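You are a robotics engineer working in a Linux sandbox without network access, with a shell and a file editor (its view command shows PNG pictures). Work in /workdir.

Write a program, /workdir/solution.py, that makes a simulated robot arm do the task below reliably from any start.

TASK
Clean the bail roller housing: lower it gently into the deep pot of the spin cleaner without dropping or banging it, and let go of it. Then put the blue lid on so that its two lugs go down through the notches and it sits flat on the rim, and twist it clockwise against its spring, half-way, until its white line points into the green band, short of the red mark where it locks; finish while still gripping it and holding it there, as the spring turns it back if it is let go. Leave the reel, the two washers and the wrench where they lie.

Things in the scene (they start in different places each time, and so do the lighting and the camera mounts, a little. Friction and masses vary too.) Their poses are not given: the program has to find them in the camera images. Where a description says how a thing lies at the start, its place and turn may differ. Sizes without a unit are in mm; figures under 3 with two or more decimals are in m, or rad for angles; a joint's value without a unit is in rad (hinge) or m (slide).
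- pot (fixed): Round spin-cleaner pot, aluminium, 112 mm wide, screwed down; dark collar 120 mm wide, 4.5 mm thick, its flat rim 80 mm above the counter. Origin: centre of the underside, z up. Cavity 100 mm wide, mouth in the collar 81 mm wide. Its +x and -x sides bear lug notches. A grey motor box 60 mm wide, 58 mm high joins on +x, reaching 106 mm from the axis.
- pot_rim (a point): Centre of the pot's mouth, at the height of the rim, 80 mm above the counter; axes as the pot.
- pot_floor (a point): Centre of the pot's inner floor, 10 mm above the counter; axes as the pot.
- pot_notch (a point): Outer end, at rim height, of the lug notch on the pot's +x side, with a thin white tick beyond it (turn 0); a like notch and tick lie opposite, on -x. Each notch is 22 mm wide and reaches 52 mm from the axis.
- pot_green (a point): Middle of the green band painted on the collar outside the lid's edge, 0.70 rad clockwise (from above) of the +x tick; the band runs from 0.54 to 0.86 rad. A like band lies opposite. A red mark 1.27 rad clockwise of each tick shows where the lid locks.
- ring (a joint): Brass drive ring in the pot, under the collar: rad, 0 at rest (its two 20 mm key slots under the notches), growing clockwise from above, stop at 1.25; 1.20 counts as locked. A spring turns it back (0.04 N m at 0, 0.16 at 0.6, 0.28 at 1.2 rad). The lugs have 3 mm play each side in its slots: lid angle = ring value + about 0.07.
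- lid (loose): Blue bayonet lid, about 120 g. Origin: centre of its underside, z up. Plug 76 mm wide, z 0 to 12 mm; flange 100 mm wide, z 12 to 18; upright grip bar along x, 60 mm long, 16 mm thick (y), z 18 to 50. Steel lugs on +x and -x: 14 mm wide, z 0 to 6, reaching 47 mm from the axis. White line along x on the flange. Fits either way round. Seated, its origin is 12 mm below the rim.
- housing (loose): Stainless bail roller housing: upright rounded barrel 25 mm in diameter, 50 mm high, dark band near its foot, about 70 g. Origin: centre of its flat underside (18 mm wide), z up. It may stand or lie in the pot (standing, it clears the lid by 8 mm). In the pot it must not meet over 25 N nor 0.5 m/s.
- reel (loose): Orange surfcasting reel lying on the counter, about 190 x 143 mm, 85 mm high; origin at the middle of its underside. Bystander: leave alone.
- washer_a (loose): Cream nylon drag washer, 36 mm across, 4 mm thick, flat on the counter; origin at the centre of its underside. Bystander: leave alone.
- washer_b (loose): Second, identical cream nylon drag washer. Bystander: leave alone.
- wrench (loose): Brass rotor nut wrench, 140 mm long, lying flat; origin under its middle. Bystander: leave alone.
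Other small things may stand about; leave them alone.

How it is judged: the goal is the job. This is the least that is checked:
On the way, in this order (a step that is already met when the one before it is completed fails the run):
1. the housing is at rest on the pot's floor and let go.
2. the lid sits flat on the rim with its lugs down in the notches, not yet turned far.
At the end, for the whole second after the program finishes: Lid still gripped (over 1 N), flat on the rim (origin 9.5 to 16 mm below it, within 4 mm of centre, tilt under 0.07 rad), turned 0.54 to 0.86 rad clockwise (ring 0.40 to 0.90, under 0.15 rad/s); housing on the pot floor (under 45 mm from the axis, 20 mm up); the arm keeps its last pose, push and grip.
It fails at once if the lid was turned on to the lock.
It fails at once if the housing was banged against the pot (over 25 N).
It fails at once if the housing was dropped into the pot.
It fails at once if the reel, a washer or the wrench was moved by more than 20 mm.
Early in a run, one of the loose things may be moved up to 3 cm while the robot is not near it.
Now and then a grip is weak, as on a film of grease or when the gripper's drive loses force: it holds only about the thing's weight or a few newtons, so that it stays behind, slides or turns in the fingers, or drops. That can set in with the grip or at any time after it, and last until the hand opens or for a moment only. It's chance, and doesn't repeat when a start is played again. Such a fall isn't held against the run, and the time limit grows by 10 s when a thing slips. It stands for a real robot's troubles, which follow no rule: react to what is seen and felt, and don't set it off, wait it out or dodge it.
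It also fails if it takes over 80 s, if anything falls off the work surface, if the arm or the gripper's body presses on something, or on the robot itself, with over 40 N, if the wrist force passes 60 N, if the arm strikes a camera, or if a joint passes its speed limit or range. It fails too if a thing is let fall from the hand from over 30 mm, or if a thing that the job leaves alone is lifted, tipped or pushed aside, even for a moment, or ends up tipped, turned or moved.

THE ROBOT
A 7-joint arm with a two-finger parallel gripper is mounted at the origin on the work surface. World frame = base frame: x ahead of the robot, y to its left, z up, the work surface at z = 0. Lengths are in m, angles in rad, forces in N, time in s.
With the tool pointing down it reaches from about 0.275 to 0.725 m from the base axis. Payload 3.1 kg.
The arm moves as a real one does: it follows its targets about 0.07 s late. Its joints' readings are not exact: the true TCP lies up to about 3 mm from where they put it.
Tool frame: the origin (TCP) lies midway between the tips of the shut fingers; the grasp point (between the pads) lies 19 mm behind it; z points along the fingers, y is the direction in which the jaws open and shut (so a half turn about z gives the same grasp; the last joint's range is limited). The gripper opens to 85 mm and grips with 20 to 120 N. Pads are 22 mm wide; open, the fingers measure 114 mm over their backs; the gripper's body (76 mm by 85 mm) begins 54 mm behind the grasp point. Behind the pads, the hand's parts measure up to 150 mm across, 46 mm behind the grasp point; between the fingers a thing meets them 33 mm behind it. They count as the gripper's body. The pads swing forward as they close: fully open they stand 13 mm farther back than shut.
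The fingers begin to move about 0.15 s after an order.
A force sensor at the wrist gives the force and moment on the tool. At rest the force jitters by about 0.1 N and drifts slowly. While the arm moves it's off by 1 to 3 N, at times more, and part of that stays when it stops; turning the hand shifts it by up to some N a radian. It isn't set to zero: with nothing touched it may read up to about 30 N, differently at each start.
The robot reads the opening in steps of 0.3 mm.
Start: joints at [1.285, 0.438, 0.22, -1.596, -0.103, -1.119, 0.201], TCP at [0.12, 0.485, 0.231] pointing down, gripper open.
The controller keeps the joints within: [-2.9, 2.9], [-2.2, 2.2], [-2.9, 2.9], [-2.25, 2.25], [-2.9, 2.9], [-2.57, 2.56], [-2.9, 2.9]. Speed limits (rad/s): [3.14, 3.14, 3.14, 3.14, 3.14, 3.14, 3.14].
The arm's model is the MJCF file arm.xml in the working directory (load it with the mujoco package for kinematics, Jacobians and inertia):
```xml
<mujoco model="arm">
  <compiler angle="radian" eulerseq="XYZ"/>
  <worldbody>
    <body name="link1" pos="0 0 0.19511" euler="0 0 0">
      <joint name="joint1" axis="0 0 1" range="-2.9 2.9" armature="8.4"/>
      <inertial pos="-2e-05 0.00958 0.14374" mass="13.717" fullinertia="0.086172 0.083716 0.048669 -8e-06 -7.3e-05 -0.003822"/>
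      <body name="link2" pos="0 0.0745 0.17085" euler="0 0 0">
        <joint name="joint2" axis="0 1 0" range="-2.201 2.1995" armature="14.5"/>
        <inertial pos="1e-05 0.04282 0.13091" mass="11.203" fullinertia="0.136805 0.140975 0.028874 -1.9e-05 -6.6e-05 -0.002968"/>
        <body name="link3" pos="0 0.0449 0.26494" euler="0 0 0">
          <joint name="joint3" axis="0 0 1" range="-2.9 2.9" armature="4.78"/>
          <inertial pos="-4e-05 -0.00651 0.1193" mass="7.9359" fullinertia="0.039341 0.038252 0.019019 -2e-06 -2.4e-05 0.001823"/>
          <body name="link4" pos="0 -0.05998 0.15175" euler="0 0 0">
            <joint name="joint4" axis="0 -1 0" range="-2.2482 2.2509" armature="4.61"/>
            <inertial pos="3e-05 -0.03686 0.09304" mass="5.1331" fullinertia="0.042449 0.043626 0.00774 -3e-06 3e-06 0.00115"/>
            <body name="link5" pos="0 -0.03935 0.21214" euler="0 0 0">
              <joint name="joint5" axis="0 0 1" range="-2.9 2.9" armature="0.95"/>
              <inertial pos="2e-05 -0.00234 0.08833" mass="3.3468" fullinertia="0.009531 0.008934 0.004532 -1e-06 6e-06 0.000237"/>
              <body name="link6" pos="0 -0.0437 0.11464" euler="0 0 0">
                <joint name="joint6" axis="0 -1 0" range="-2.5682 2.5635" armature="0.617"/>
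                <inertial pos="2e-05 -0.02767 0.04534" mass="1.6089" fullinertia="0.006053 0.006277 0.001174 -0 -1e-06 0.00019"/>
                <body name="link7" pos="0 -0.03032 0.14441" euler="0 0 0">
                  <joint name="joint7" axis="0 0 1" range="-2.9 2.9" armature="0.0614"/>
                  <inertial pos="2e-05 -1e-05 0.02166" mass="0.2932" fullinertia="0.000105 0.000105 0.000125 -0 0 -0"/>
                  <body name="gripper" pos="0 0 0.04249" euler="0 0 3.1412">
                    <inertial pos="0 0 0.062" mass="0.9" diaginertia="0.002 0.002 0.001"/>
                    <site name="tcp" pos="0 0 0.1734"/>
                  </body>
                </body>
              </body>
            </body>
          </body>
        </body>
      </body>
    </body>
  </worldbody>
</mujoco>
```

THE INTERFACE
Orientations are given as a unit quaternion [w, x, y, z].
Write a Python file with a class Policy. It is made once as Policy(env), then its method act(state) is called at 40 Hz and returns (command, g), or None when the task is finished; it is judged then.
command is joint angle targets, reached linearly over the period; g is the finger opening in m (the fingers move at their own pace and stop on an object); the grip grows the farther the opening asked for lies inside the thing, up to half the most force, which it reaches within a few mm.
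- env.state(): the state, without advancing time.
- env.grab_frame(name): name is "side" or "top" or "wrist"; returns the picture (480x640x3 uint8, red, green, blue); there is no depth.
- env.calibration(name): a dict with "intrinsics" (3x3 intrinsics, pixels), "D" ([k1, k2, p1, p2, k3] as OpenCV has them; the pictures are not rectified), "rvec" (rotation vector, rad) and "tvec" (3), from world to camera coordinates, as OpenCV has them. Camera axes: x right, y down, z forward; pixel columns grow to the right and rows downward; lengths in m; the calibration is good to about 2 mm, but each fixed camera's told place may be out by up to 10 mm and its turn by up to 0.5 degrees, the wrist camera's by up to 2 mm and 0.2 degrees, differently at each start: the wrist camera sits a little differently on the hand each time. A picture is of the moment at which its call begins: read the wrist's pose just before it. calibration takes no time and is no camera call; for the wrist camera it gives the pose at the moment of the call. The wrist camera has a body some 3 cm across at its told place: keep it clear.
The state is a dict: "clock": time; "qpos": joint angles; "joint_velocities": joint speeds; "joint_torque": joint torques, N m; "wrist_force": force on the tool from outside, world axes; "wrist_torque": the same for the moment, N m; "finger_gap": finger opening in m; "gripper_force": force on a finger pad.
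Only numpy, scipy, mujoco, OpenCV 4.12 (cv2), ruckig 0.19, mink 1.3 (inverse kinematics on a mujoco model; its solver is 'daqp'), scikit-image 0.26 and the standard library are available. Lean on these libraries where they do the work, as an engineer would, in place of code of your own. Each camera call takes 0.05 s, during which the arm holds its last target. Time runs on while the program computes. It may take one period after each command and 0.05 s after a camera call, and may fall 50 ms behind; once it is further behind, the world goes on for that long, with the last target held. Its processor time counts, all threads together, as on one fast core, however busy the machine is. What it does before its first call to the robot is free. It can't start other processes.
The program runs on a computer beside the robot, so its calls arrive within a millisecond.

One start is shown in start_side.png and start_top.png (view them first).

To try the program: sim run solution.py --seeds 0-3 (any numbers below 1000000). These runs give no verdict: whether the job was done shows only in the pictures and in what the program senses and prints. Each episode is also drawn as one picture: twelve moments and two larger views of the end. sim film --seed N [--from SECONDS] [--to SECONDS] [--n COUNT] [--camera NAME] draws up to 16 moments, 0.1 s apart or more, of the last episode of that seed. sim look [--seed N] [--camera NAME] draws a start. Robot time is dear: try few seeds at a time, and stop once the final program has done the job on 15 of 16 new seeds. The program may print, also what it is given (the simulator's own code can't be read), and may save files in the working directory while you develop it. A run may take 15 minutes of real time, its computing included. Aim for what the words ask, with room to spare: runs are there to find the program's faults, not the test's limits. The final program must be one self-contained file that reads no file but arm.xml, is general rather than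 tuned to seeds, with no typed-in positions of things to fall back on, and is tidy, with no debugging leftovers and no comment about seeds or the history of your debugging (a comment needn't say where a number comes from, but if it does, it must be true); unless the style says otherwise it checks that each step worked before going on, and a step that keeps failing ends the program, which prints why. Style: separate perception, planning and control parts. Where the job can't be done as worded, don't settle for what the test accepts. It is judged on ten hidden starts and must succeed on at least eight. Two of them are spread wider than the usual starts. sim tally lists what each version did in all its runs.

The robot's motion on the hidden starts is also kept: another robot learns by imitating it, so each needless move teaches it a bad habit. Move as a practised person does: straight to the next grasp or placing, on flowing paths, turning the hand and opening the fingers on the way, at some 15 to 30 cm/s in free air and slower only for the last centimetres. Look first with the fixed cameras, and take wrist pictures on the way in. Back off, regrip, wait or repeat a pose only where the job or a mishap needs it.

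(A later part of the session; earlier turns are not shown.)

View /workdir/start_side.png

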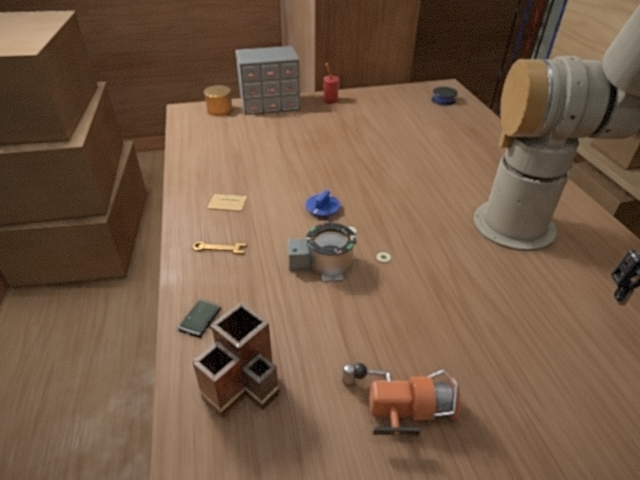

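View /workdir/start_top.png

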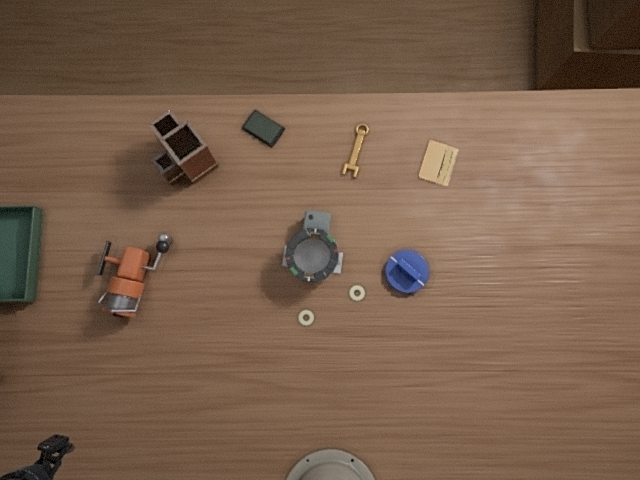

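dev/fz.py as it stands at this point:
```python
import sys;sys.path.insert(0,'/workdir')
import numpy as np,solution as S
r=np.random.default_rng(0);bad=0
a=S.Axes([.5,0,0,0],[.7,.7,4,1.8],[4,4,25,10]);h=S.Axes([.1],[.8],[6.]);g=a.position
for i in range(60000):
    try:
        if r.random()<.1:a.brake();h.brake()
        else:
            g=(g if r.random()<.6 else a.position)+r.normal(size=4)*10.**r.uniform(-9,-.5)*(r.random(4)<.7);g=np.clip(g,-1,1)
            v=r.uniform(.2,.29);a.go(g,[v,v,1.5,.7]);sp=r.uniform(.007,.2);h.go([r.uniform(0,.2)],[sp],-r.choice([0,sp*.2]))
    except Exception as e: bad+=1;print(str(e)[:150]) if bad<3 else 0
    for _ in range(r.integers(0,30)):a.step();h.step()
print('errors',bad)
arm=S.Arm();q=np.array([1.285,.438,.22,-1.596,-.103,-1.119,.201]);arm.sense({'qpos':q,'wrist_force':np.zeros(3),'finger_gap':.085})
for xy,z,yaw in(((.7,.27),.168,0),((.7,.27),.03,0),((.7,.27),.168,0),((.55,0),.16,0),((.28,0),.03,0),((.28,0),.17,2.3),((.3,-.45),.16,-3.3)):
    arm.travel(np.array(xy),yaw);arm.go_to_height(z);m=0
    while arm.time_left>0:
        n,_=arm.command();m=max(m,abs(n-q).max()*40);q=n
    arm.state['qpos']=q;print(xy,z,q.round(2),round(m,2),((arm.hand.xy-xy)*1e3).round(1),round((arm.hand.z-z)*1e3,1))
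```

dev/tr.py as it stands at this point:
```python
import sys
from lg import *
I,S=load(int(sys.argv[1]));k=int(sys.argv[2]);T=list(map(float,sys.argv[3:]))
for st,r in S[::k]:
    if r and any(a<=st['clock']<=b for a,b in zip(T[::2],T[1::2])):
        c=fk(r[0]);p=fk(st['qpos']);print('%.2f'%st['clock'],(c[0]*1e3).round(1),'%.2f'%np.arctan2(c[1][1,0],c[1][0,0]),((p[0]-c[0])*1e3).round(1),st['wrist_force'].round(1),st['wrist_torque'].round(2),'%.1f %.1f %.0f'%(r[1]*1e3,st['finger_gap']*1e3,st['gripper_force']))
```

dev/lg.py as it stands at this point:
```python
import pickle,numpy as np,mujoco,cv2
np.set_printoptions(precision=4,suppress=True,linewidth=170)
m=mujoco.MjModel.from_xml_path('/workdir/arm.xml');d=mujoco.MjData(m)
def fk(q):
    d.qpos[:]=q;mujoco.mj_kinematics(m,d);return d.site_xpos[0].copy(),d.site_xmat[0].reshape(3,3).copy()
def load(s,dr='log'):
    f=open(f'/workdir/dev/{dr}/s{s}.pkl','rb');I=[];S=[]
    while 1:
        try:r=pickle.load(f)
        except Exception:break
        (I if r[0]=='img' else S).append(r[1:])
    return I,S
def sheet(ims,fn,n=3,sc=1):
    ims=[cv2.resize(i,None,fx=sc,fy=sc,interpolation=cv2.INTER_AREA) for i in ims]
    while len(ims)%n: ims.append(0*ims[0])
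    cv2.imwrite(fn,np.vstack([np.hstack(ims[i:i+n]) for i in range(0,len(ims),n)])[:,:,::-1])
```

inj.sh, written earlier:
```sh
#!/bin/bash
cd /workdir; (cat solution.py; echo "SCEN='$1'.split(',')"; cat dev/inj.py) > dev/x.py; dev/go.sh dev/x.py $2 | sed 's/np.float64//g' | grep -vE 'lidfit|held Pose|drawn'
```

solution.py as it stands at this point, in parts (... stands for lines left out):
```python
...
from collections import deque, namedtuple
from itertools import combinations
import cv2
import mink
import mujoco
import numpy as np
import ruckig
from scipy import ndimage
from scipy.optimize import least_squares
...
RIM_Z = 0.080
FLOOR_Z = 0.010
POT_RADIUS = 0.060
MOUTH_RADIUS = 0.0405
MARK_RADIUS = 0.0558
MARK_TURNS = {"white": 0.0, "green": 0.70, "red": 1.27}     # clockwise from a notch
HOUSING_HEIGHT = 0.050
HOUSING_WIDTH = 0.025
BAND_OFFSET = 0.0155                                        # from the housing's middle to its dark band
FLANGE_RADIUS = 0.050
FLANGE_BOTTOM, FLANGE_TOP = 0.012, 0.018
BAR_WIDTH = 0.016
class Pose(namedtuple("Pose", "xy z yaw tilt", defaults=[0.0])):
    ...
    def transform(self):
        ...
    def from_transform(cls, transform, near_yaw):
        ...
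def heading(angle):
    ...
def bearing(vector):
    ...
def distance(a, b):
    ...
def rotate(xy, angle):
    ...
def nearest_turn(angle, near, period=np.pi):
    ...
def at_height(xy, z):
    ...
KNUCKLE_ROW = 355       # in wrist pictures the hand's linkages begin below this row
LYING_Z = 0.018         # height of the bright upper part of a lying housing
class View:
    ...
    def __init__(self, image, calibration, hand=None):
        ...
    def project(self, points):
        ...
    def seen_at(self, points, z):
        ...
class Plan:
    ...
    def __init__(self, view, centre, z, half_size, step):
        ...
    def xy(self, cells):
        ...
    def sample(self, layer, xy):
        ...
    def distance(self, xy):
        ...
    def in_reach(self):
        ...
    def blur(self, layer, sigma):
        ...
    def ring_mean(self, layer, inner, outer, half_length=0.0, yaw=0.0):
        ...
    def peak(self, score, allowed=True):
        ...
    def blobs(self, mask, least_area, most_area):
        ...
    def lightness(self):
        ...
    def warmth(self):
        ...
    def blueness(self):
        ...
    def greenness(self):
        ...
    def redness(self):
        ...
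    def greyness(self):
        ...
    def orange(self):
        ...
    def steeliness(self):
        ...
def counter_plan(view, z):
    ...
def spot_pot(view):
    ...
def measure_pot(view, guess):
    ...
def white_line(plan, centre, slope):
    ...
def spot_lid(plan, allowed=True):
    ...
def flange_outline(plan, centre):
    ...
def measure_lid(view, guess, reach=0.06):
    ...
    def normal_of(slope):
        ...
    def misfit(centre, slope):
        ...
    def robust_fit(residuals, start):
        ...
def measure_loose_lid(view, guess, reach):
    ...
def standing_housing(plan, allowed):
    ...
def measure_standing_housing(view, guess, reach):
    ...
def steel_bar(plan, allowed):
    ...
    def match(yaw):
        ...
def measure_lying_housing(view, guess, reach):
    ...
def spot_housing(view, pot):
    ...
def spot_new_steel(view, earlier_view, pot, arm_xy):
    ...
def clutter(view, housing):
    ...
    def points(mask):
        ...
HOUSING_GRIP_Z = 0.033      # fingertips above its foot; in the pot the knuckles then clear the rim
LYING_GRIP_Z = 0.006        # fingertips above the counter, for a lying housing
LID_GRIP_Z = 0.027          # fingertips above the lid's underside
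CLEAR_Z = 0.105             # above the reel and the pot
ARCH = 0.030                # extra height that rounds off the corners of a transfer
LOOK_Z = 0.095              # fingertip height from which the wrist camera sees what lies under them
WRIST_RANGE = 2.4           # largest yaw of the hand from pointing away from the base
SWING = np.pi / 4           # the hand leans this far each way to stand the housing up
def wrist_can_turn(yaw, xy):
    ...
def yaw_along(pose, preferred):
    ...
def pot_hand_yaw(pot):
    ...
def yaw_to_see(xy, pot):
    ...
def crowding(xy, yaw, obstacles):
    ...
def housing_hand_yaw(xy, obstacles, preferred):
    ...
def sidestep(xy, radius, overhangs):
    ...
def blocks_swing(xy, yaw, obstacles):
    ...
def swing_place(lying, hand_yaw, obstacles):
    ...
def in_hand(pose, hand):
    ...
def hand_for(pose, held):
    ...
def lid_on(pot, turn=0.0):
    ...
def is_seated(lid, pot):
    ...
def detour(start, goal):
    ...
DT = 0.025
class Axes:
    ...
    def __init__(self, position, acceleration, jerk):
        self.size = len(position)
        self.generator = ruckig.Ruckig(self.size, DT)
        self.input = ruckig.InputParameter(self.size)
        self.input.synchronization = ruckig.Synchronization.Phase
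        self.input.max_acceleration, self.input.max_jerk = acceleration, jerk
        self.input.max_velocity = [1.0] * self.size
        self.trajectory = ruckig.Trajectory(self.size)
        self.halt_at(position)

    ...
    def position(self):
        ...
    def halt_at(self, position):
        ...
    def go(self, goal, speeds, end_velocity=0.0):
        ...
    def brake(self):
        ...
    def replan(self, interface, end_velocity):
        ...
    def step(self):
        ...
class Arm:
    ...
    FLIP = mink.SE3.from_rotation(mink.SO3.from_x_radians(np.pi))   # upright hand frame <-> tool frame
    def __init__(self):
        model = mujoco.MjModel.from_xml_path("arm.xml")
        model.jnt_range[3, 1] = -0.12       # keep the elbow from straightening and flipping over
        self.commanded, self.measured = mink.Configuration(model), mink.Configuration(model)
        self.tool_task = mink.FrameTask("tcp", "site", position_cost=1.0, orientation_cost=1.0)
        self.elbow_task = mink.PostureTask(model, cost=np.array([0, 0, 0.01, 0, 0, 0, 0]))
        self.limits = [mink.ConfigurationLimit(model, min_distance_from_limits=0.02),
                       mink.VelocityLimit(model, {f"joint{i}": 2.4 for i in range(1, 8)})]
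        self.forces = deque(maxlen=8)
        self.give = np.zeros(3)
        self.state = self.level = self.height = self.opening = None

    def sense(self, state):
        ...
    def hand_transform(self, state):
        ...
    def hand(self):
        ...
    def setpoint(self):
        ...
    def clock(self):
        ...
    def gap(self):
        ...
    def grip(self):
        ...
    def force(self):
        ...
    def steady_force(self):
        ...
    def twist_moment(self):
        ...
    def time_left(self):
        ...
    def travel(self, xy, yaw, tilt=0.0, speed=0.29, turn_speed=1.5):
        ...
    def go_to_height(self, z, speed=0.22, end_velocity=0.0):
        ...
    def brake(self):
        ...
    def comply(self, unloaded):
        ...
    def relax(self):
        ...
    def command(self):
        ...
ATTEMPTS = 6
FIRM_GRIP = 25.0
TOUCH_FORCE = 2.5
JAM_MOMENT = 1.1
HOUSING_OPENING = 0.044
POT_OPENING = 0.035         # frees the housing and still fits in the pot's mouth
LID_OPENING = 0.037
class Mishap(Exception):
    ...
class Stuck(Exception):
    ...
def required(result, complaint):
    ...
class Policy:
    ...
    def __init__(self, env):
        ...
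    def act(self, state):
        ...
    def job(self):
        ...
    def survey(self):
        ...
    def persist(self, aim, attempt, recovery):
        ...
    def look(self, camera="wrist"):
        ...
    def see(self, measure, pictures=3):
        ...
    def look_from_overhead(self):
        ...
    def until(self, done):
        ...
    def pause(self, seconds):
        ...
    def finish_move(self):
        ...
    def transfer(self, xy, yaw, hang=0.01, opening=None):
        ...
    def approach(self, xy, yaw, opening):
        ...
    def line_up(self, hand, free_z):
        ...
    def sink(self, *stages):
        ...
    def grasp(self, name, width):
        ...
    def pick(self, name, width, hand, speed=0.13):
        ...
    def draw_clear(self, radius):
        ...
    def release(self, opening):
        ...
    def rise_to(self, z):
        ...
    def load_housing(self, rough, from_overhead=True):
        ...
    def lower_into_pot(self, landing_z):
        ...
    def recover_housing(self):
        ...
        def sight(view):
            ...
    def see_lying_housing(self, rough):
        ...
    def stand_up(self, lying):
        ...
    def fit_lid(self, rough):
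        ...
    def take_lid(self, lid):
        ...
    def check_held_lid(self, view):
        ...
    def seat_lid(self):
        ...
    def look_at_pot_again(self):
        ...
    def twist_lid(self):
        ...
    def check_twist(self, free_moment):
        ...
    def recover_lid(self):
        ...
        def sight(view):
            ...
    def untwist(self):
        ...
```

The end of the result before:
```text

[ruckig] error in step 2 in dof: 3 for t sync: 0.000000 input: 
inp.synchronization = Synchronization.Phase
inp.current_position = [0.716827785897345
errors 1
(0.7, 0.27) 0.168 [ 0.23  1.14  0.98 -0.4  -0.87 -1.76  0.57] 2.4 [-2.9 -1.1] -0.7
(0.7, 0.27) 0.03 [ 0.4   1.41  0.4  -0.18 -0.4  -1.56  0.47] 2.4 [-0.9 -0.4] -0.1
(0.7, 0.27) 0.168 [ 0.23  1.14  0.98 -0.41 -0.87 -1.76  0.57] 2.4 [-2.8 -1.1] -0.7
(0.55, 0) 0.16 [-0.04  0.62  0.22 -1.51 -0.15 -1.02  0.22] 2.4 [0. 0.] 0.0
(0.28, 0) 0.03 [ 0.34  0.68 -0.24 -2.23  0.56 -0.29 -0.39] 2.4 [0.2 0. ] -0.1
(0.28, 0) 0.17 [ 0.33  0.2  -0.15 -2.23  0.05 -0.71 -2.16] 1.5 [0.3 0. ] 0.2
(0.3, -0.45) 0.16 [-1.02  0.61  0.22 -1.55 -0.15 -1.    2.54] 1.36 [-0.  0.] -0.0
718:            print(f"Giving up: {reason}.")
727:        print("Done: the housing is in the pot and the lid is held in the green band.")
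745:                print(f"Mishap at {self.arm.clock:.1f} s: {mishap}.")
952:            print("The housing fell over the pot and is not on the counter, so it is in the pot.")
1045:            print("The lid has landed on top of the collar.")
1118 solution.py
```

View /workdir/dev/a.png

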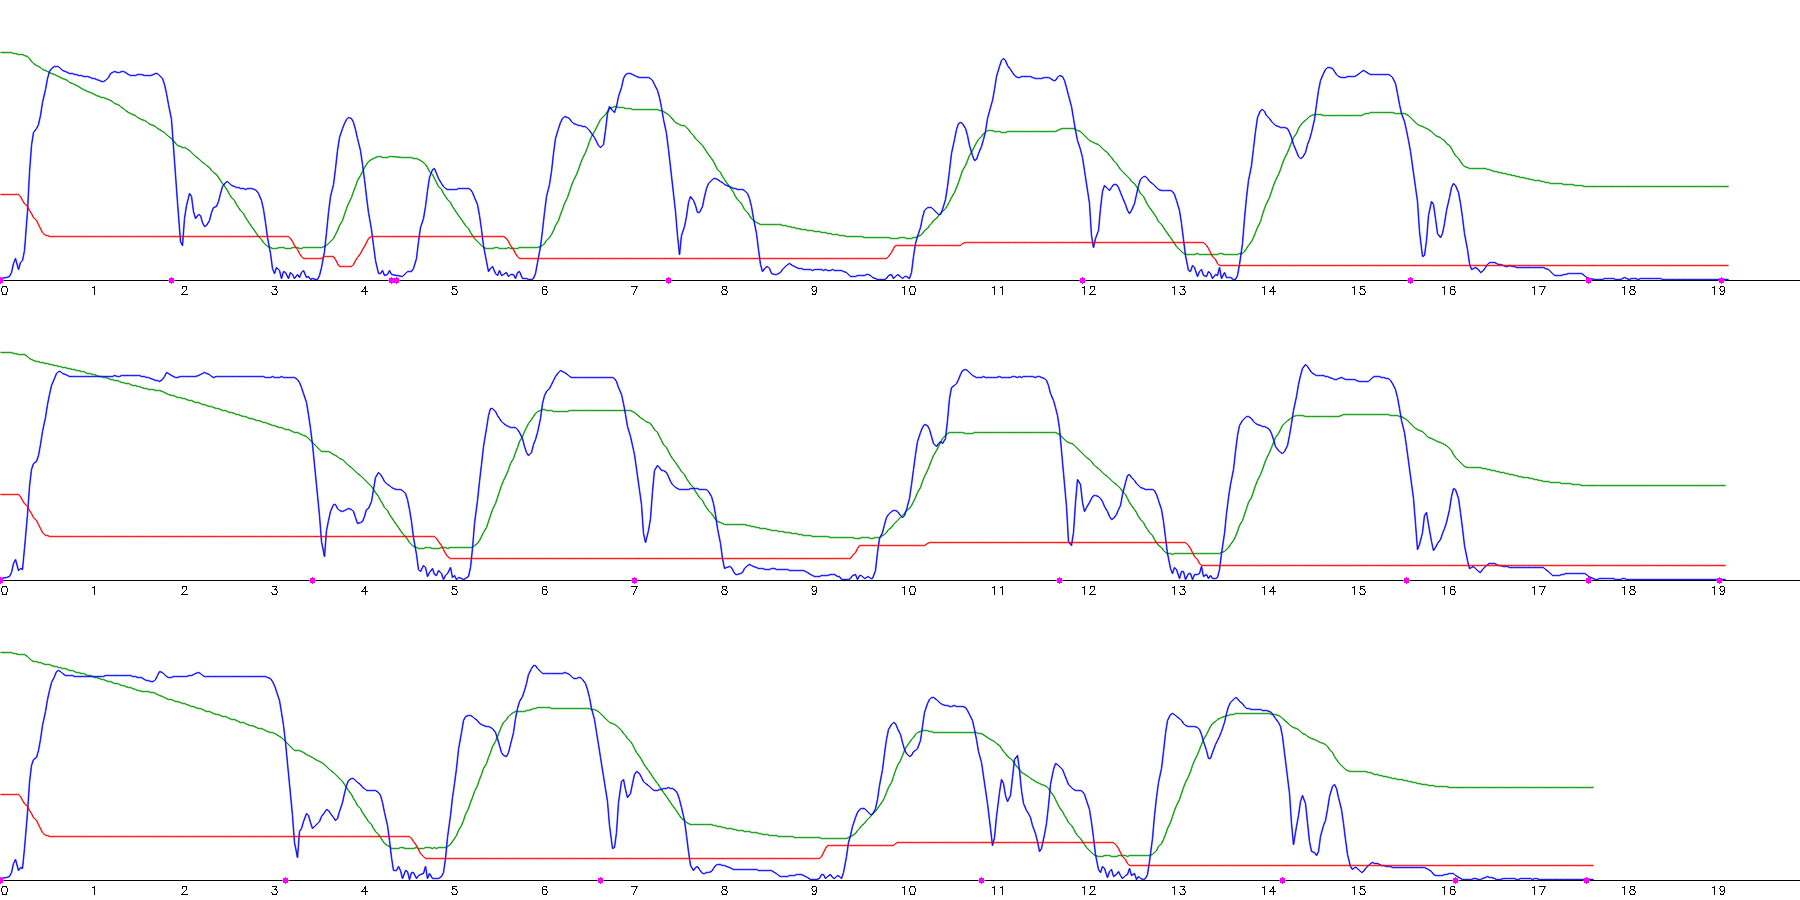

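```bash
cd /workdir; for f in solution.py dev/dbg.py; do sed -i 's/{f"joint{i}": 2.4 for i in range(1, 8)}/{f"joint{i}": 2.4 if i == 7 else 1.8 for i in range(1, 8)}/; s/\[0, 0, 0.01, 0, 0, 0, 0\]/[0, 0, 0.04, 0, 0, 0, 0]/; s/^        self.input.max_velocity = \[1.0\] \* self.size/&\n        self.input.minimum_duration = DT/' $f; done; sed -i 's/(.7,.27)/(.685,.26)/g' dev/fz.py; python dev/fz.py; sed -n '690,1120p' solution.py
```

```text
errors 0
(0.685, 0.26) 0.168 [ 0.42  1.26  0.25 -0.14 -0.24 -1.75  0.45] 1.8 [-2.8 -1.1] -0.7
(0.685, 0.26) 0.03 [ 0.39  1.3   0.22 -0.5  -0.22 -1.36  0.49] 1.8 [0. 0.] 0.0
(0.685, 0.26) 0.168 [ 0.42  1.26  0.25 -0.14 -0.24 -1.75  0.45] 1.8 [-2.8 -1.1] -0.7
(0.55, 0) 0.16 [-0.04  0.62  0.22 -1.51 -0.15 -1.02  0.22] 1.8 [0. 0.] 0.0
(0.28, 0) 0.03 [ 0.33  0.68 -0.23 -2.23  0.54 -0.28 -0.37] 1.84 [2.9 0. ] -1.2
(0.28, 0) 0.17 [ 0.29  0.19 -0.11 -2.23  0.03 -0.73 -2.14] 1.5 [4.2 0. ] 2.2
(0.3, -0.45) 0.16 [-1.02  0.61  0.22 -1.55 -0.15 -1.    2.54] 1.35 [-0.  0.] -0.0
    """The job cannot go on."""


def required(result, complaint):
    if result is None:
        raise Stuck(complaint)
    return result


class Policy:
    """The steps are generators that yield once for every control period."""

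    def __init__(self, env):
        self.env = env
        self.arm = Arm()
        self.first_view = self.overhead_pot = self.pot = self.obstacles = self.overhangs = None
        self.top_error = np.zeros(2)    # what the wrist camera adds to a place seen from overhead
        self.held_gap = None            # finger gap on the thing in the hand, if there is one
        self.held_lid = None            # the lid's pose in the hand
        self.unloaded = None            # force reading just before the last touch
        self.steps = self.job()

    def act(self, state):
        self.arm.sense(state)
        try:
            next(self.steps)
        except StopIteration:
            return None
        except Stuck as reason:
            print(f"Giving up: {reason}.")
            return None
        return self.arm.command()

    def job(self):
        housing, lid = self.survey()
        yield from self.persist("put the housing in the pot", self.load_housing(housing), self.recover_housing)
        lid = lid._replace(xy=lid.xy + self.top_error)
        yield from self.persist("fit and turn the lid", self.fit_lid(lid), self.recover_lid)
        print("Done: the housing is in the pot and the lid is held in the green band.")

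    def survey(self):
        top = self.first_view = self.look("top")
        pot = required(spot_pot(top), "the overhead camera does not see the pot")
        self.pot = self.overhead_pot = pot._replace(yaw=pot_hand_yaw(pot))
        plan = counter_plan(top, FLANGE_TOP)
        lid = required(spot_lid(plan, plan.in_reach()), "the overhead camera does not see the lid")
        housing = required(spot_housing(top, pot), "the overhead camera does not see the housing")
        self.obstacles, self.overhangs = clutter(top, housing)
        return housing, lid

    def persist(self, aim, attempt, recovery):
        for _ in range(ATTEMPTS):
            try:
                yield from attempt
                return
            except Mishap as mishap:
                print(f"Mishap at {self.arm.clock:.1f} s: {mishap}.")
                attempt = recovery()
        raise Stuck(f"could not {aim} in {ATTEMPTS} attempts")

    # ---- looking ----

    def look(self, camera="wrist"):
        hand, calibration = self.arm.hand_transform(self.env.state()), self.env.calibration(camera)
        return View(self.env.grab_frame(camera), calibration, hand)

    def see(self, measure, pictures=3):
        """Measure something with the wrist camera, with further pictures if need be; None if in vain."""
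        result = measure(self.look())
        while result is None and pictures > 1:
            yield from self.pause(0.2)
            result, pictures = measure(self.look()), pictures - 1
        return result

    def look_from_overhead(self):
        """Swing the arm out of the overhead camera's way and take a picture."""
        angle = 1.1 if self.arm.setpoint.xy[1] > 0 else -1.1
        yield from self.transfer(0.45 * heading(angle), angle, hang=0.08)
        yield from self.finish_move()
        return self.look("top")

    # ---- moving ----

    def until(self, done):
        while not done():
            if self.held_gap and self.arm.gap < self.held_gap - 0.004:
                raise Mishap("the load slipped out of the fingers")
            yield

    def pause(self, seconds):
        end = self.arm.clock + seconds - 1e-6
        yield from self.until(lambda: self.arm.clock >= end)

    def finish_move(self):
        yield from self.until(lambda: self.arm.time_left <= 0)

    def transfer(self, xy, yaw, hang=0.01, opening=None):
        """Up, across and on the way down again, with a load that reaches `hang` below the fingertips."""
        arm = self.arm
        clear = CLEAR_Z + hang
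        top = clear + ARCH
        if arm.setpoint.z < top:
            arm.go_to_height(top)
            yield from self.until(lambda: arm.setpoint.z > clear - 0.03)
        arm.opening = opening or arm.opening
        via = detour(arm.setpoint.xy, xy)
        if via is not None:
            arm.travel(via, (arm.setpoint.yaw + yaw) / 2)
            yield from self.until(lambda: distance(arm.setpoint.xy, via) < 0.12)
        arm.travel(xy, yaw)
        if arm.setpoint.z > top + 0.005:
            arm.go_to_height(top, min((arm.setpoint.z - top) / max(arm.level.time_left - 0.4, 0.1), 0.2))
        yield from self.until(lambda: arm.level.time_left < 0.5)
        arm.go_to_height(clear - 0.01, 0.08)
        yield from self.until(lambda: arm.level.time_left < 0.25)

    def approach(self, xy, yaw, opening):
        """Bring the empty hand over a thing, unless it is there already."""
        arm = self.arm
        if distance(arm.setpoint.xy, xy) > 0.02 or abs(arm.setpoint.yaw - yaw) > 0.3:
            yield from self.transfer(xy, yaw, opening=opening)
        arm.opening = opening

    def line_up(self, hand, free_z):
        """Correct the hand's place while it sinks, no lower than `free_z` until that is done."""
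        arm = self.arm
        arm.travel(hand.xy, hand.yaw, hand.tilt)
        if arm.setpoint.z > free_z:
            speed = np.clip((arm.setpoint.z - free_z) / (arm.level.time_left + 0.1), 0.02, 0.15)
            arm.go_to_height(free_z - 0.005, speed)
        yield from self.until(lambda: arm.level.time_left < 0.15)

    def sink(self, *stages):
        """Go down through (height, speed) stages until something pushes back; whether anything did."""
        arm = self.arm
        self.unloaded = arm.steady_force
        next_speeds = [speed for _, speed in stages[1:]] + [0.0]
        for (z, speed), next_speed in zip(stages, next_speeds):
            if z > arm.setpoint.z - 0.001:
                continue
            arm.go_to_height(z, speed, -next_speed)
            while arm.height.time_left > 0:
                yield from self.pause(DT)
                if arm.force[2] - self.unloaded[2] > TOUCH_FORCE * (1 if speed < 0.05 else 3):
                    arm.height.halt_at([arm.hand.z])
                    return True
                self.unloaded = 0.9 * self.unloaded + 0.1 * arm.steady_force
        return False

    def grasp(self, name, width):
        arm = self.arm
        arm.opening = width - 0.012
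        end = arm.clock + 0.8
        yield from self.until(lambda: arm.grip > FIRM_GRIP or arm.clock > end)
        yield
        if not width - 0.007 < arm.gap < width + 0.003:
            raise Mishap(f"the fingers did not close on the {name}")
        if arm.grip < FIRM_GRIP:
            raise Mishap(f"the grip on the {name} is weak")
        self.held_gap = arm.gap

    def pick(self, name, width, hand, speed=0.13):
        """From just above a thing: line up, go down round it and grip it."""
        yield from self.line_up(hand, hand.z + 0.06)
        if (yield from self.sink((hand.z, speed))):
            raise Mishap(f"the hand met something on the way to the {name}")
        yield from self.grasp(name, width)

    def draw_clear(self, radius):
        """Ease the thing just gripped away from anything that it would brush on the way up."""
        arm = self.arm
        start = arm.setpoint
        shift = sidestep(start.xy, radius, self.overhangs + self.top_error)
        if shift.any():
            arm.go_to_height(start.z + 0.008, 0.04)
            yield from self.pause(0.15)
            arm.travel(start.xy + shift, start.yaw, start.tilt)
            yield from self.until(lambda: arm.level.time_left < 0.25)

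    def release(self, opening):
        arm = self.arm
        self.held_gap = None
        arm.opening = opening
        end = arm.clock + 0.7
        yield from self.until(lambda: abs(arm.gap - opening) < 0.004 or arm.clock > end)

    def rise_to(self, z):
        """Go straight up, and bring the hand upright once it is clear."""
        arm = self.arm
        arm.go_to_height(max(z, arm.setpoint.z))
        yield from self.until(lambda: arm.setpoint.z > z - 0.02)
        arm.travel(arm.setpoint.xy, arm.setpoint.yaw)
        yield from self.finish_move()

    # ---- the housing ----

    def load_housing(self, rough, from_overhead=True):
        arm = self.arm
        yaw = housing_hand_yaw(rough, self.obstacles, self.pot.yaw)
        yield from self.approach(rough, yaw, HOUSING_OPENING)
        xy = yield from self.see(lambda view: measure_standing_housing(view, rough, 0.065))
        if xy is None:
            raise Mishap("the housing is not standing where it was seen")
        if distance(xy, rough) > 0.02:
            yaw = housing_hand_yaw(xy, self.obstacles, self.pot.yaw)
        elif from_overhead:
            self.top_error = xy - rough
        yield from self.pick("housing", HOUSING_WIDTH, Pose(xy, HOUSING_GRIP_Z, yaw))
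        landing_z = arm.hand.z + FLOOR_Z
        yield from self.draw_clear(HOUSING_WIDTH / 2)
        yield from self.lower_into_pot(landing_z)

    def lower_into_pot(self, landing_z):
        arm = self.arm
        yield from self.transfer(self.overhead_pot.xy + self.top_error, self.pot.yaw, HOUSING_GRIP_Z)
        for _ in range(3):
            pot = yield from self.see(lambda view: measure_pot(view, self.overhead_pot), pictures=2)
            if pot is not None:
                self.pot, self.top_error = pot, pot.xy - self.overhead_pot.xy
                yield from self.line_up(pot, RIM_Z + HOUSING_GRIP_Z)
                # The slow stretch is long enough for a housing that has slid down between the pads.
                yield from self.sink((landing_z + 0.014, 0.13), (landing_z + 0.002, 0.014), (landing_z - 0.004, 0.007))
                if arm.setpoint.z < landing_z + 0.016:
                    break
            yield from self.rise_to(max(arm.setpoint.z + 0.035, 0.16))
        else:
            raise Stuck("the housing cannot be brought down on to the pot's floor")
        yield from self.release(POT_OPENING)
        if arm.gap < HOUSING_WIDTH + 0.002:
            raise Stuck("the fingers do not let go of the housing")
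        arm.go_to_height(arm.setpoint.z + 0.018, 0.07, 0.07)
        yield from self.finish_move()

    def recover_housing(self):
        """Let go, find out where and how the housing has come to rest, and go on from there."""
        arm = self.arm
        lost = arm.hand
        arm.brake()
        over_mouth = distance(lost.xy, self.pot.xy) < MOUTH_RADIUS - HOUSING_WIDTH
        yield from self.release(POT_OPENING if over_mouth else HOUSING_OPENING)
        if over_mouth and lost.z < RIM_Z + HOUSING_GRIP_Z:
            return

        def sight(view):
            lying = measure_lying_housing(view, place, 0.12)
            return lying or measure_standing_housing(view, place, 0.10)

        place = lost.xy
        yield from self.rise_to(LOOK_Z if lost.z < LOOK_Z else 0.20)
        housing = yield from self.see(sight, pictures=2)
        if housing is None:
            top = yield from self.look_from_overhead()
            for xy in spot_new_steel(top, self.first_view, self.overhead_pot, arm.setpoint.xy):
                place = xy + self.top_error
                yield from self.transfer(place, yaw_to_see(place, self.pot), hang=0.04)
                housing = yield from self.see(sight, pictures=2)
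                if housing is not None:
                    break
                if distance(place, self.pot.xy) < 0.12:
                    raise Stuck("the housing seems to lie against the pot, where the wrist camera cannot make it out")
        if housing is None:
            if distance(lost.xy, self.pot.xy) > 0.12:
                raise Stuck("the housing is nowhere to be seen")
            print("The housing fell over the pot and is not on the counter, so it is in the pot.")
            if self.pot is self.overhead_pot:
                yield from self.transfer(self.pot.xy + self.top_error, self.pot.yaw, hang=0.05)
                pot = yield from self.see(lambda view: measure_pot(view, self.overhead_pot))
                self.pot = required(pot, "the wrist camera does not see the pot's marks")
            return
        if isinstance(housing, Pose):
            housing = yield from self.stand_up(housing)
        yield from self.load_housing(housing, from_overhead=False)

    def see_lying_housing(self, rough):
        lying = yield from self.see(lambda view: measure_lying_housing(view, rough, 0.05))
        if lying is None:
            raise Mishap("the housing is not lying where it was seen")
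        return lying

    def stand_up(self, lying):
        """The fingers cannot reach the pot's floor with a lying housing, so set it on its foot first."""
        arm = self.arm
        yaw = yaw_along(lying, arm.setpoint.yaw)
        yield from self.approach(lying.xy, yaw, HOUSING_OPENING)
        lying = yield from self.see_lying_housing(lying.xy)
        yaw = nearest_turn(lying.yaw, yaw)
        if blocks_swing(lying.xy, yaw, self.obstacles):
            speed = 0.02 if crowding(lying.xy, yaw, self.obstacles) > 3 else 0.10
            yield from self.pick("housing", HOUSING_WIDTH, Pose(lying.xy, LYING_GRIP_Z, yaw), speed)
            xy, yaw = swing_place(lying, yaw, self.obstacles)
            yield from self.transfer(xy, yaw)
            yield from self.sink((LYING_GRIP_Z + 0.006, 0.13), (LYING_GRIP_Z - 0.004, 0.012))
            yield from self.release(HOUSING_OPENING)
            yield from self.rise_to(0.07)
            lying = yield from self.see_lying_housing(xy)
            yaw = nearest_turn(lying.yaw, yaw)

        tilt = -SWING * np.sign(np.cos(yaw - lying.yaw))
        yield from self.pick("housing", HOUSING_WIDTH, Pose(lying.xy, lying.z, yaw, tilt), 0.08)
        foot_z = HOUSING_HEIGHT / 2
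        arm.go_to_height(foot_z + 0.02)
        yield from self.until(lambda: arm.setpoint.z > foot_z)
        arm.travel(lying.xy, yaw, -tilt)
        yield from self.finish_move()
        yield from self.sink((foot_z + 0.008, 0.06), (foot_z - 0.008, 0.010))
        yield from self.release(HOUSING_OPENING)
        yield from self.rise_to(LOOK_Z)
        return lying.xy

    # ---- the lid ----

    def fit_lid(self, rough):
        rough = rough._replace(yaw=yaw_along(rough, self.pot.yaw))
        yield from self.approach(rough.xy, rough.yaw, LID_OPENING)
        lid = yield from self.see(lambda view: measure_loose_lid(view, rough, 0.06))
        if lid is None:
            raise Mishap("the lid is not where it was seen, or not the right way up")
        yield from self.take_lid(lid)

    def take_lid(self, lid):
        """With the open hand over the lid: grip it, seat it unless it is seated, and twist it."""
        self.held_lid = Pose(np.zeros(2), -LID_GRIP_Z, 0.0)
        yield from self.pick("lid", BAR_WIDTH, hand_for(lid, self.held_lid))
        if not is_seated(lid, self.pot):
            if lid.z < 0.01:
                yield from self.draw_clear(FLANGE_RADIUS)
            yield from self.seat_lid()
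        elif self.arm.force[2] - self.unloaded[2] < TOUCH_FORCE:
            yield from self.sink((self.arm.setpoint.z - 0.004, 0.009))
        yield from self.twist_lid()

    def check_held_lid(self, view):
        """Measure the lid afresh, as it may have shifted in the fingers; its pose in the world."""
        lid = measure_lid(view, Pose.from_transform(view.hand @ self.held_lid.transform(), self.arm.setpoint.yaw))
        if lid is not None:
            held = in_hand(lid, view.hand)
            if np.linalg.norm(held.xy) > 0.04 or held.z < -0.06:
                return None
            self.held_lid = held if lid.tilt else held._replace(tilt=0.0)
        return lid

    def seat_lid(self):
        arm = self.arm
        yield from self.transfer(self.pot.xy, self.pot.yaw, LID_GRIP_Z)
        for attempt in range(3):
            if attempt:
                yield from self.look_at_pot_again()
            yield from self.see(self.check_held_lid)
            hand = hand_for(lid_on(self.pot), self.held_lid)
            yield from self.line_up(hand, hand.z + 0.035)
            yield from self.sink((hand.z + 0.019, 0.10), (hand.z + 0.004, 0.018), (hand.z - 0.005, 0.009))
            lid = self.check_held_lid(self.look())
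            if is_seated(lid, self.pot) if lid else abs(arm.setpoint.z - hand.z) < 0.003:
                return
            if arm.setpoint.z < hand.z + 0.008:
                raise Mishap("the lid sits askew in the mouth")
            print("The lid has landed on top of the collar.")
        raise Mishap("the lid does not go down into the mouth")

    def look_at_pot_again(self):
        """Lift the lid and draw it back far enough to uncover the pot's marks."""
        arm = self.arm
        start = arm.setpoint
        arm.go_to_height(start.z + 0.03)
        yield from self.until(lambda: arm.setpoint.z > start.z + 0.01)
        arm.travel(start.xy - 0.045 * heading(start.yaw), start.yaw, start.tilt)
        yield from self.finish_move()
        self.pot = (yield from self.see(lambda view: measure_pot(view, self.pot))) or self.pot

    def twist_lid(self):
        arm = self.arm
        hand = hand_for(lid_on(self.pot, MARK_TURNS["green"]), self.held_lid)
        arm.travel(hand.xy, hand.yaw, hand.tilt, turn_speed=0.8)
        free_moment = arm.twist_moment
        for _ in self.pause(arm.level.time_left + 0.2):
            arm.comply(self.unloaded)
            self.check_twist(free_moment)
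            yield
        view = self.look()
        lid, pot = self.check_held_lid(view), measure_pot(view, self.pot) or self.pot
        turn = pot.yaw - (lid.yaw if lid else arm.hand.yaw + self.held_lid.yaw)
        if abs(turn - MARK_TURNS["green"]) > 0.1 or (lid and not is_seated(lid, self.pot)):
            raise Mishap("the lid is not flat on the rim with its line in the green band")
        yield
        self.check_twist(free_moment)

    def check_twist(self, free_moment):
        arm = self.arm
        if arm.grip < FIRM_GRIP / 2 or abs(arm.gap - self.held_gap) > 0.003:
            raise Mishap("the grip on the lid gave way")
        if abs(arm.twist_moment - free_moment) > JAM_MOMENT:
            raise Mishap("the lid jams")

    def recover_lid(self):
        """Let go, find out where the lid has come to rest, and go on from there."""
        arm = self.arm
        lost = arm.hand
        arm.brake()
        on_pot = distance(lost.xy, self.pot.xy) < 0.02 and lost.z < RIM_Z + 0.05
        if on_pot:
            yield from self.untwist()
        yield from self.release(LID_OPENING)
        yield from self.finish_move()
        guess = lid_on(self.pot) if on_pot else Pose(lost.xy, 0.0, lost.yaw)

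        def sight(view):
            return measure_loose_lid(view, guess, 0.14)

        lid = yield from self.see(sight, pictures=1)
        if lid is None:
            yield from self.rise_to(0.20)
            lid = yield from self.see(sight, pictures=1)
        if lid is None:
            plan = counter_plan((yield from self.look_from_overhead()), FLANGE_TOP)
            lid = required(spot_lid(plan, plan.in_reach()), "the lid is nowhere to be seen lying flat")
            yield from self.fit_lid(lid._replace(xy=lid.xy + self.top_error))
        elif distance(lid.xy, arm.setpoint.xy) < 0.012 and abs(lid.yaw - arm.setpoint.yaw) < 0.4:
            yield from self.take_lid(lid)
        else:
            yield from self.fit_lid(lid)

    def untwist(self):
        """Turn back with the spring, so that it does not snap the lid round when the fingers open."""
        arm = self.arm
        self.held_gap = None
        yield from self.finish_move()
        arm.relax()
        hand = hand_for(lid_on(self.pot), self.held_lid)
        arm.travel(hand.xy, hand.yaw, hand.tilt, turn_speed=1.0)
        yield from self.until(lambda: arm.level.time_left < 0.3)
```

```bash
cd /workdir; python - <<'E'
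s=open('solution.py').read()
def rep(a,b):
    global s
    assert s.count(a)==1,a
    s=s.replace(a,b)
rep("held._replace(tilt=0.0)","held._replace(tilt=-self.arm.setpoint.tilt)")
rep('''            arm.go_to_height(free_z - 0.005, speed)
''','''            arm.go_to_height(free_z - 0.005, speed)
        else:
            arm.height.brake()
''')
open('solution.py','w').write(s)
E
dev/inj.sh Hmid,Ltwist 26; sim run solution.py --seeds 1000-1007
```

```text
seed 26: ran (22.02 s)
  peaks (forces smoothed over 0.04 s; joint_speed as a share of its limit): {'wrist_N': 26.42, 'joint_speed': 0.47}
  printed:
    INJECT Hmid 5.65
    Mishap at 6.2 s: the load slipped out of the fingers.
    Mishap at 14.4 s: the hand met something on the way to the housing.
    Mishap at 16.0 s: the hand met something on the way to the housing.
    Mishap at 17.6 s: the hand met something on the way to the housing.
    Mishap at 19.1 s: the hand met something on the way to the housing.
    Mishap at 20.7 s: the hand met something on the way to the housing.
    Giving up: could not put the housing in the pot in 6 attempts.
1 run
seed 1000: ran (17.35 s)
  peaks (forces smoothed over 0.04 s; joint_speed as a share of its limit): {'wrist_N': 11.08, 'joint_speed': 0.47}
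  printed:
    Done: the housing is in the pot and the lid is held in the green band.
seed 1001: ran (18.25 s)
  peaks (forces smoothed over 0.04 s; joint_speed as a share of its limit): {'wrist_N': 9.63, 'joint_speed': 0.27}
  printed:
    Done: the housing is in the pot and the lid is held in the green band.
seed 1002: ran (18.85 s)
  peaks (forces smoothed over 0.04 s; joint_speed as a share of its limit): {'wrist_N': 9.76, 'joint_speed': 0.39}
  printed:
    Done: the housing is in the pot and the lid is held in the green band.
seed 1003: ran (17.92 s)
  peaks (forces smoothed over 0.04 s; joint_speed as a share of its limit): {'wrist_N': 11.5, 'joint_speed': 0.31}
  printed:
    Done: the housing is in the pot and the lid is held in the green band.
seed 1004: ran (20.4 s)
  peaks (forces smoothed over 0.04 s; joint_speed as a share of its limit): {'wrist_N': 8.89, 'joint_speed': 0.28}
  printed:
    Done: the housing is in the pot and the lid is held in the green band.
seed 1005: ran (20.15 s)
  peaks (forces smoothed over 0.04 s; joint_speed as a share of its limit): {'wrist_N': 10.36, 'joint_speed': 0.61}
  printed:
    Done: the housing is in the pot and the lid is held in the green band.
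seed 1006: ran (18.22 s)
  peaks (forces smoothed over 0.04 s; joint_speed as a share of its limit): {'wrist_N': 10.51, 'joint_speed': 0.27}
  printed:
    Done: the housing is in the pot and the lid is held in the green band.
seed 1007: ran (18.6 s)
  peaks (forces smoothed over 0.04 s; joint_speed as a share of its limit): {'wrist_N': 14.53, 'joint_speed': 0.35}
  printed:
    Done: the housing is in the pot and the lid is held in the green band.
seed 1000 drawn, picture: /workdir/pics/film_111_1000.png
seed 1001 drawn, picture: /workdir/pics/film_111_1001.png
seed 1002 drawn, picture: /workdir/pics/film_111_1002.png
seed 1003 drawn, picture: /workdir/pics/film_111_1003.png
seed 1004 drawn, picture: /workdir/pics/film_111_1004.png
seed 1005 drawn, picture: /workdir/pics/film_111_1005.png
seed 1006 drawn, picture: /workdir/pics/film_111_1006.png
seed 1007 drawn, picture: /workdir/pics/film_111_1007.png
8 run
```

```bash
cd /workdir/dev; python tr.py 26 8 7 16.2; python -c "
from lg import *
I,_=load(26);print([round(i[3]['clock'],1) for i in I])
sheet([i[1] for i in I[:8]],'a.png',4,.75)"
```

View /workdir/dev/a.png

```text
7.10 [574.2 -41.6 199.5] 0.20 [ 0.  -3.  -5.5] [ 7.  -3.5 -5.2] [ 0.11 -0.26  0.27] 44.0 43.9 0
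7.35 [574.2 -41.6 200. ] 0.20 [-0.5 -1.2 -1. ] [ 6.3 -3.9 -6. ] [ 0.12 -0.25  0.29] 44.0 43.9 0
7.60 [572.  -43.8 203.2] 0.20 [ 1.5  2.  -4. ] [ 6.4 -3.9 -6.7] [ 0.11 -0.26  0.29] 44.0 43.9 0
7.80 [549.3 -65.8 214.5] 0.12 [17.  18.7 -2.8] [ 8.6 -1.9 -6.1] [ 0.23 -0.39  0.27] 44.0 43.9 0
8.00 [ 508.9 -105.1  215. ] -0.03 [19.7 21.5  2.7] [ 7.1 -3.5 -7.6] [ 0.1  -0.3   0.26] 44.0 43.9 0
8.20 [ 467.3 -145.5  215. ] -0.17 [19.1 20.4  2.9] [ 5.9 -3.5 -6.7] [ 0.06 -0.3   0.23] 44.0 43.9 0
8.40 [ 425.7 -185.9  215. ] -0.32 [19.4 20.2  3.1] [ 5.8 -3.3 -6.3] [ 0.02 -0.3   0.21] 44.0 43.9 0
8.60 [ 384.1 -226.3  215. ] -0.47 [19.7 19.9  3.3] [ 6.2 -3.2 -6.2] [-0.02 -0.32  0.17] 44.0 43.9 0
8.80 [ 342.5 -266.7  215. ] -0.61 [19.9 19.7  3.4] [ 6.2 -4.3 -6.3] [-0.05 -0.31  0.14] 44.0 43.9 0
9.00 [ 300.9 -307.1  215. ] -0.76 [20.  19.5  3.4] [ 6.7 -3.1 -6. ] [-0.1  -0.31  0.11] 44.0 43.9 0
9.20 [ 259.3 -347.5  215. ] -0.91 [19.4 20.   3.4] [ 5.9 -3.  -6.2] [-0.12 -0.29  0.06] 44.0 43.9 0
9.40 [ 221.  -384.7  210.1] -1.04 [18.3 16.7  9.3] [ 4.9 -4.7 -5.6] [-0.19 -0.26  0.02] 44.0 43.9 0
9.60 [ 204.8 -400.4  194.2] -1.10 [ 4.3  5.8 12. ] [ 4.6 -3.6 -6.4] [-0.19 -0.18 -0.01] 44.0 43.9 0
9.80 [ 204.1 -401.   178.7] -1.10 [ 2.  -0.5  9.5] [ 5.8 -3.3 -6.2] [-0.17 -0.29 -0.  ] 44.0 43.9 0
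10.00 [ 204.1 -401.   175. ] -1.10 [ 0.4  1.1 -0.1] [ 5.7 -3.3 -6.9] [-0.19 -0.26 -0.01] 44.0 43.9 0
10.25 [ 211.6 -393.5  175. ] -1.13 [-6.6 -7.  -0.1] [ 5.5 -4.8 -6. ] [-0.26 -0.25 -0.  ] 44.0 43.9 0
10.45 [ 243.1 -361.8  175. ] -1.24 [-21.1 -19.1  -2.7] [ 5.  -4.6 -5.9] [-0.27 -0.2  -0.04] 44.0 43.9 0
10.65 [ 283.8 -320.7  175. ] -1.39 [-21.6 -20.9  -1.8] [ 5.9 -3.4 -5.4] [-0.23 -0.25 -0.07] 44.0 43.9 0
10.85 [ 324.7 -279.5  175. ] -1.54 [-21.  -21.   -1.7] [ 6.1 -3.3 -6.9] [-0.26 -0.21 -0.1 ] 44.0 43.9 0
11.05 [ 365.5 -238.3  175. ] -1.69 [-21.  -20.6  -0.6] [ 6.1 -3.3 -6.6] [-0.27 -0.16 -0.15] 44.0 43.9 0
11.25 [ 406.4 -197.1  175. ] -1.83 [-20.  -19.8  -0.5] [ 5.6 -2.8 -7.3] [-0.28 -0.14 -0.18] 44.0 43.9 0
11.45 [ 447.2 -155.9  175. ] -1.98 [-20.  -20.1  -0.7] [ 5.  -4.1 -7.2] [-0.29 -0.1  -0.2 ] 44.0 43.9 0
11.65 [ 485.8 -117.1  170.1] -2.12 [-17.4 -18.1   3.6] [ 6.3 -3.7 -4.8] [-0.28 -0.07 -0.23] 44.0 43.9 0
11.90 [504.3 -98.7 156.2] -2.18 [-8.2 -6.4  3.8] [ 4.  -5.2 -4.8] [-0.48  0.07 -0.24] 44.0 43.9 0
12.10 [509.4 -97.4 157.1] -2.09 [-3.2 -0.8 -3.1] [ 5.6 -3.2 -6.6] [-0.31 -0.04 -0.24] 44.0 43.9 0
12.30 [514.1 -97.1 154.2] -1.84 [-1.2 -1.2  1.6] [ 5.5 -3.2 -6.3] [-0.29 -0.09 -0.21] 44.0 43.9 0
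12.50 [518.8 -96.8 150.7] -1.54 [-1.9 -1.3  0.9] [ 6.4 -3.7 -6.3] [-0.27 -0.15 -0.16] 44.0 43.9 0
12.70 [523.5 -96.5 147.3] -1.24 [-1.9 -1.3  0.9] [ 5.1 -4.1 -5.7] [-0.24 -0.22 -0.09] 44.0 43.9 0
12.90 [528.2 -96.2 143.7] -0.96 [-1.9 -1.3  0.9] [ 5.5 -3.5 -6.2] [-0.19 -0.26 -0.  ] 44.0 43.9 0
13.15 [532.8 -96.  130.1] -0.80 [-2.8 -1.   3.6] [ 6.9 -3.3 -7.2] [-0.12 -0.36  0.07] 44.0 43.9 0
13.35 [531.5 -96.4 104.3] -0.76 [ 4.9 -1.1 15.2] [ 7.5 -3.9 -5.2] [-0.13 -0.4   0.08] 44.0 43.9 0
13.55 [531.1 -96.5  86.1] -0.76 [0.5 0.1 4.2] [ 5.8 -3.6 -6.4] [-0.12 -0.29  0.08] 44.0 43.9 0
13.75 [531.1 -96.5  88. ] -0.76 [ 0.7  0.1 -2.6] [ 6.4 -3.8 -5.7] [-0.13 -0.37  0.09] 44.0 43.9 0
13.95 [531.1 -96.5  84.4] -0.76 [0.3 0.3 0.5] [ 5.7 -3.6 -6.5] [-0.1  -0.3   0.09] 44.0 43.9 0
14.15 [531.1 -96.5  80.4] -0.76 [ 0.8 -0.4  3.8] [ 6.  -3.8 -6.1] [-0.11 -0.29  0.09] 44.0 43.9 0
14.35 [531.1 -96.5  76.4] -0.76 [ 0.7 -0.4  3.4] [ 6.  -3.6 -6.3] [-0.11 -0.3   0.09] 44.0 43.9 0
14.55 [531.1 -96.5  80.9] -0.76 [ 0.5 -0.3 -3.2] [ 0.6 -1.7 13.3] [0.72 0.42 0.23] 44.0 43.9 10
14.75 [531.1 -96.5  93.9] -0.76 [ -4.   -0.2 -10.7] [ 5.6 -3.5 -6.4] [-0.12 -0.28  0.08] 44.0 43.9 0
15.05 [531.  -96.6  94.6] -0.75 [-0.1 -0.1 -0.1] [ 5.9 -3.9 -6.4] [-0.12 -0.3   0.09] 44.0 43.9 0
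15.25 [530.7 -96.7  90.7] -0.75 [0.5 0.  3.9] [ 5.6 -3.8 -6.3] [-0.12 -0.28  0.09] 44.0 43.9 0
15.45 [530.7 -96.7  86.7] -0.75 [1.5 0.9 4.2] [ 5.8 -3.6 -6. ] [-0.1  -0.29  0.09] 44.0 43.9 0
15.65 [530.7 -96.7  82.7] -0.75 [0.4 0.6 2.3] [ 5.8 -3.9 -6. ] [-0.11 -0.3   0.09] 44.0 43.9 0
15.85 [530.7 -96.7  78.7] -0.75 [0.1 0.4 1.9] [ 5.6 -3.7 -6.2] [-0.11 -0.31  0.09] 44.0 43.9 0
16.05 [530.7 -96.7  78.2] -0.75 [ 0.2  0.2 -0.5] [ 1.3 -1.  13.6] [0.82 0.19 0.22] 44.0 43.9 10
[0.0, 3.2, 7.2, 7.4, 10.0, 11.8, 13.1, 14.9, 14.9, 16.5, 16.5, 18.1, 18.1, 19.6, 19.7]
```

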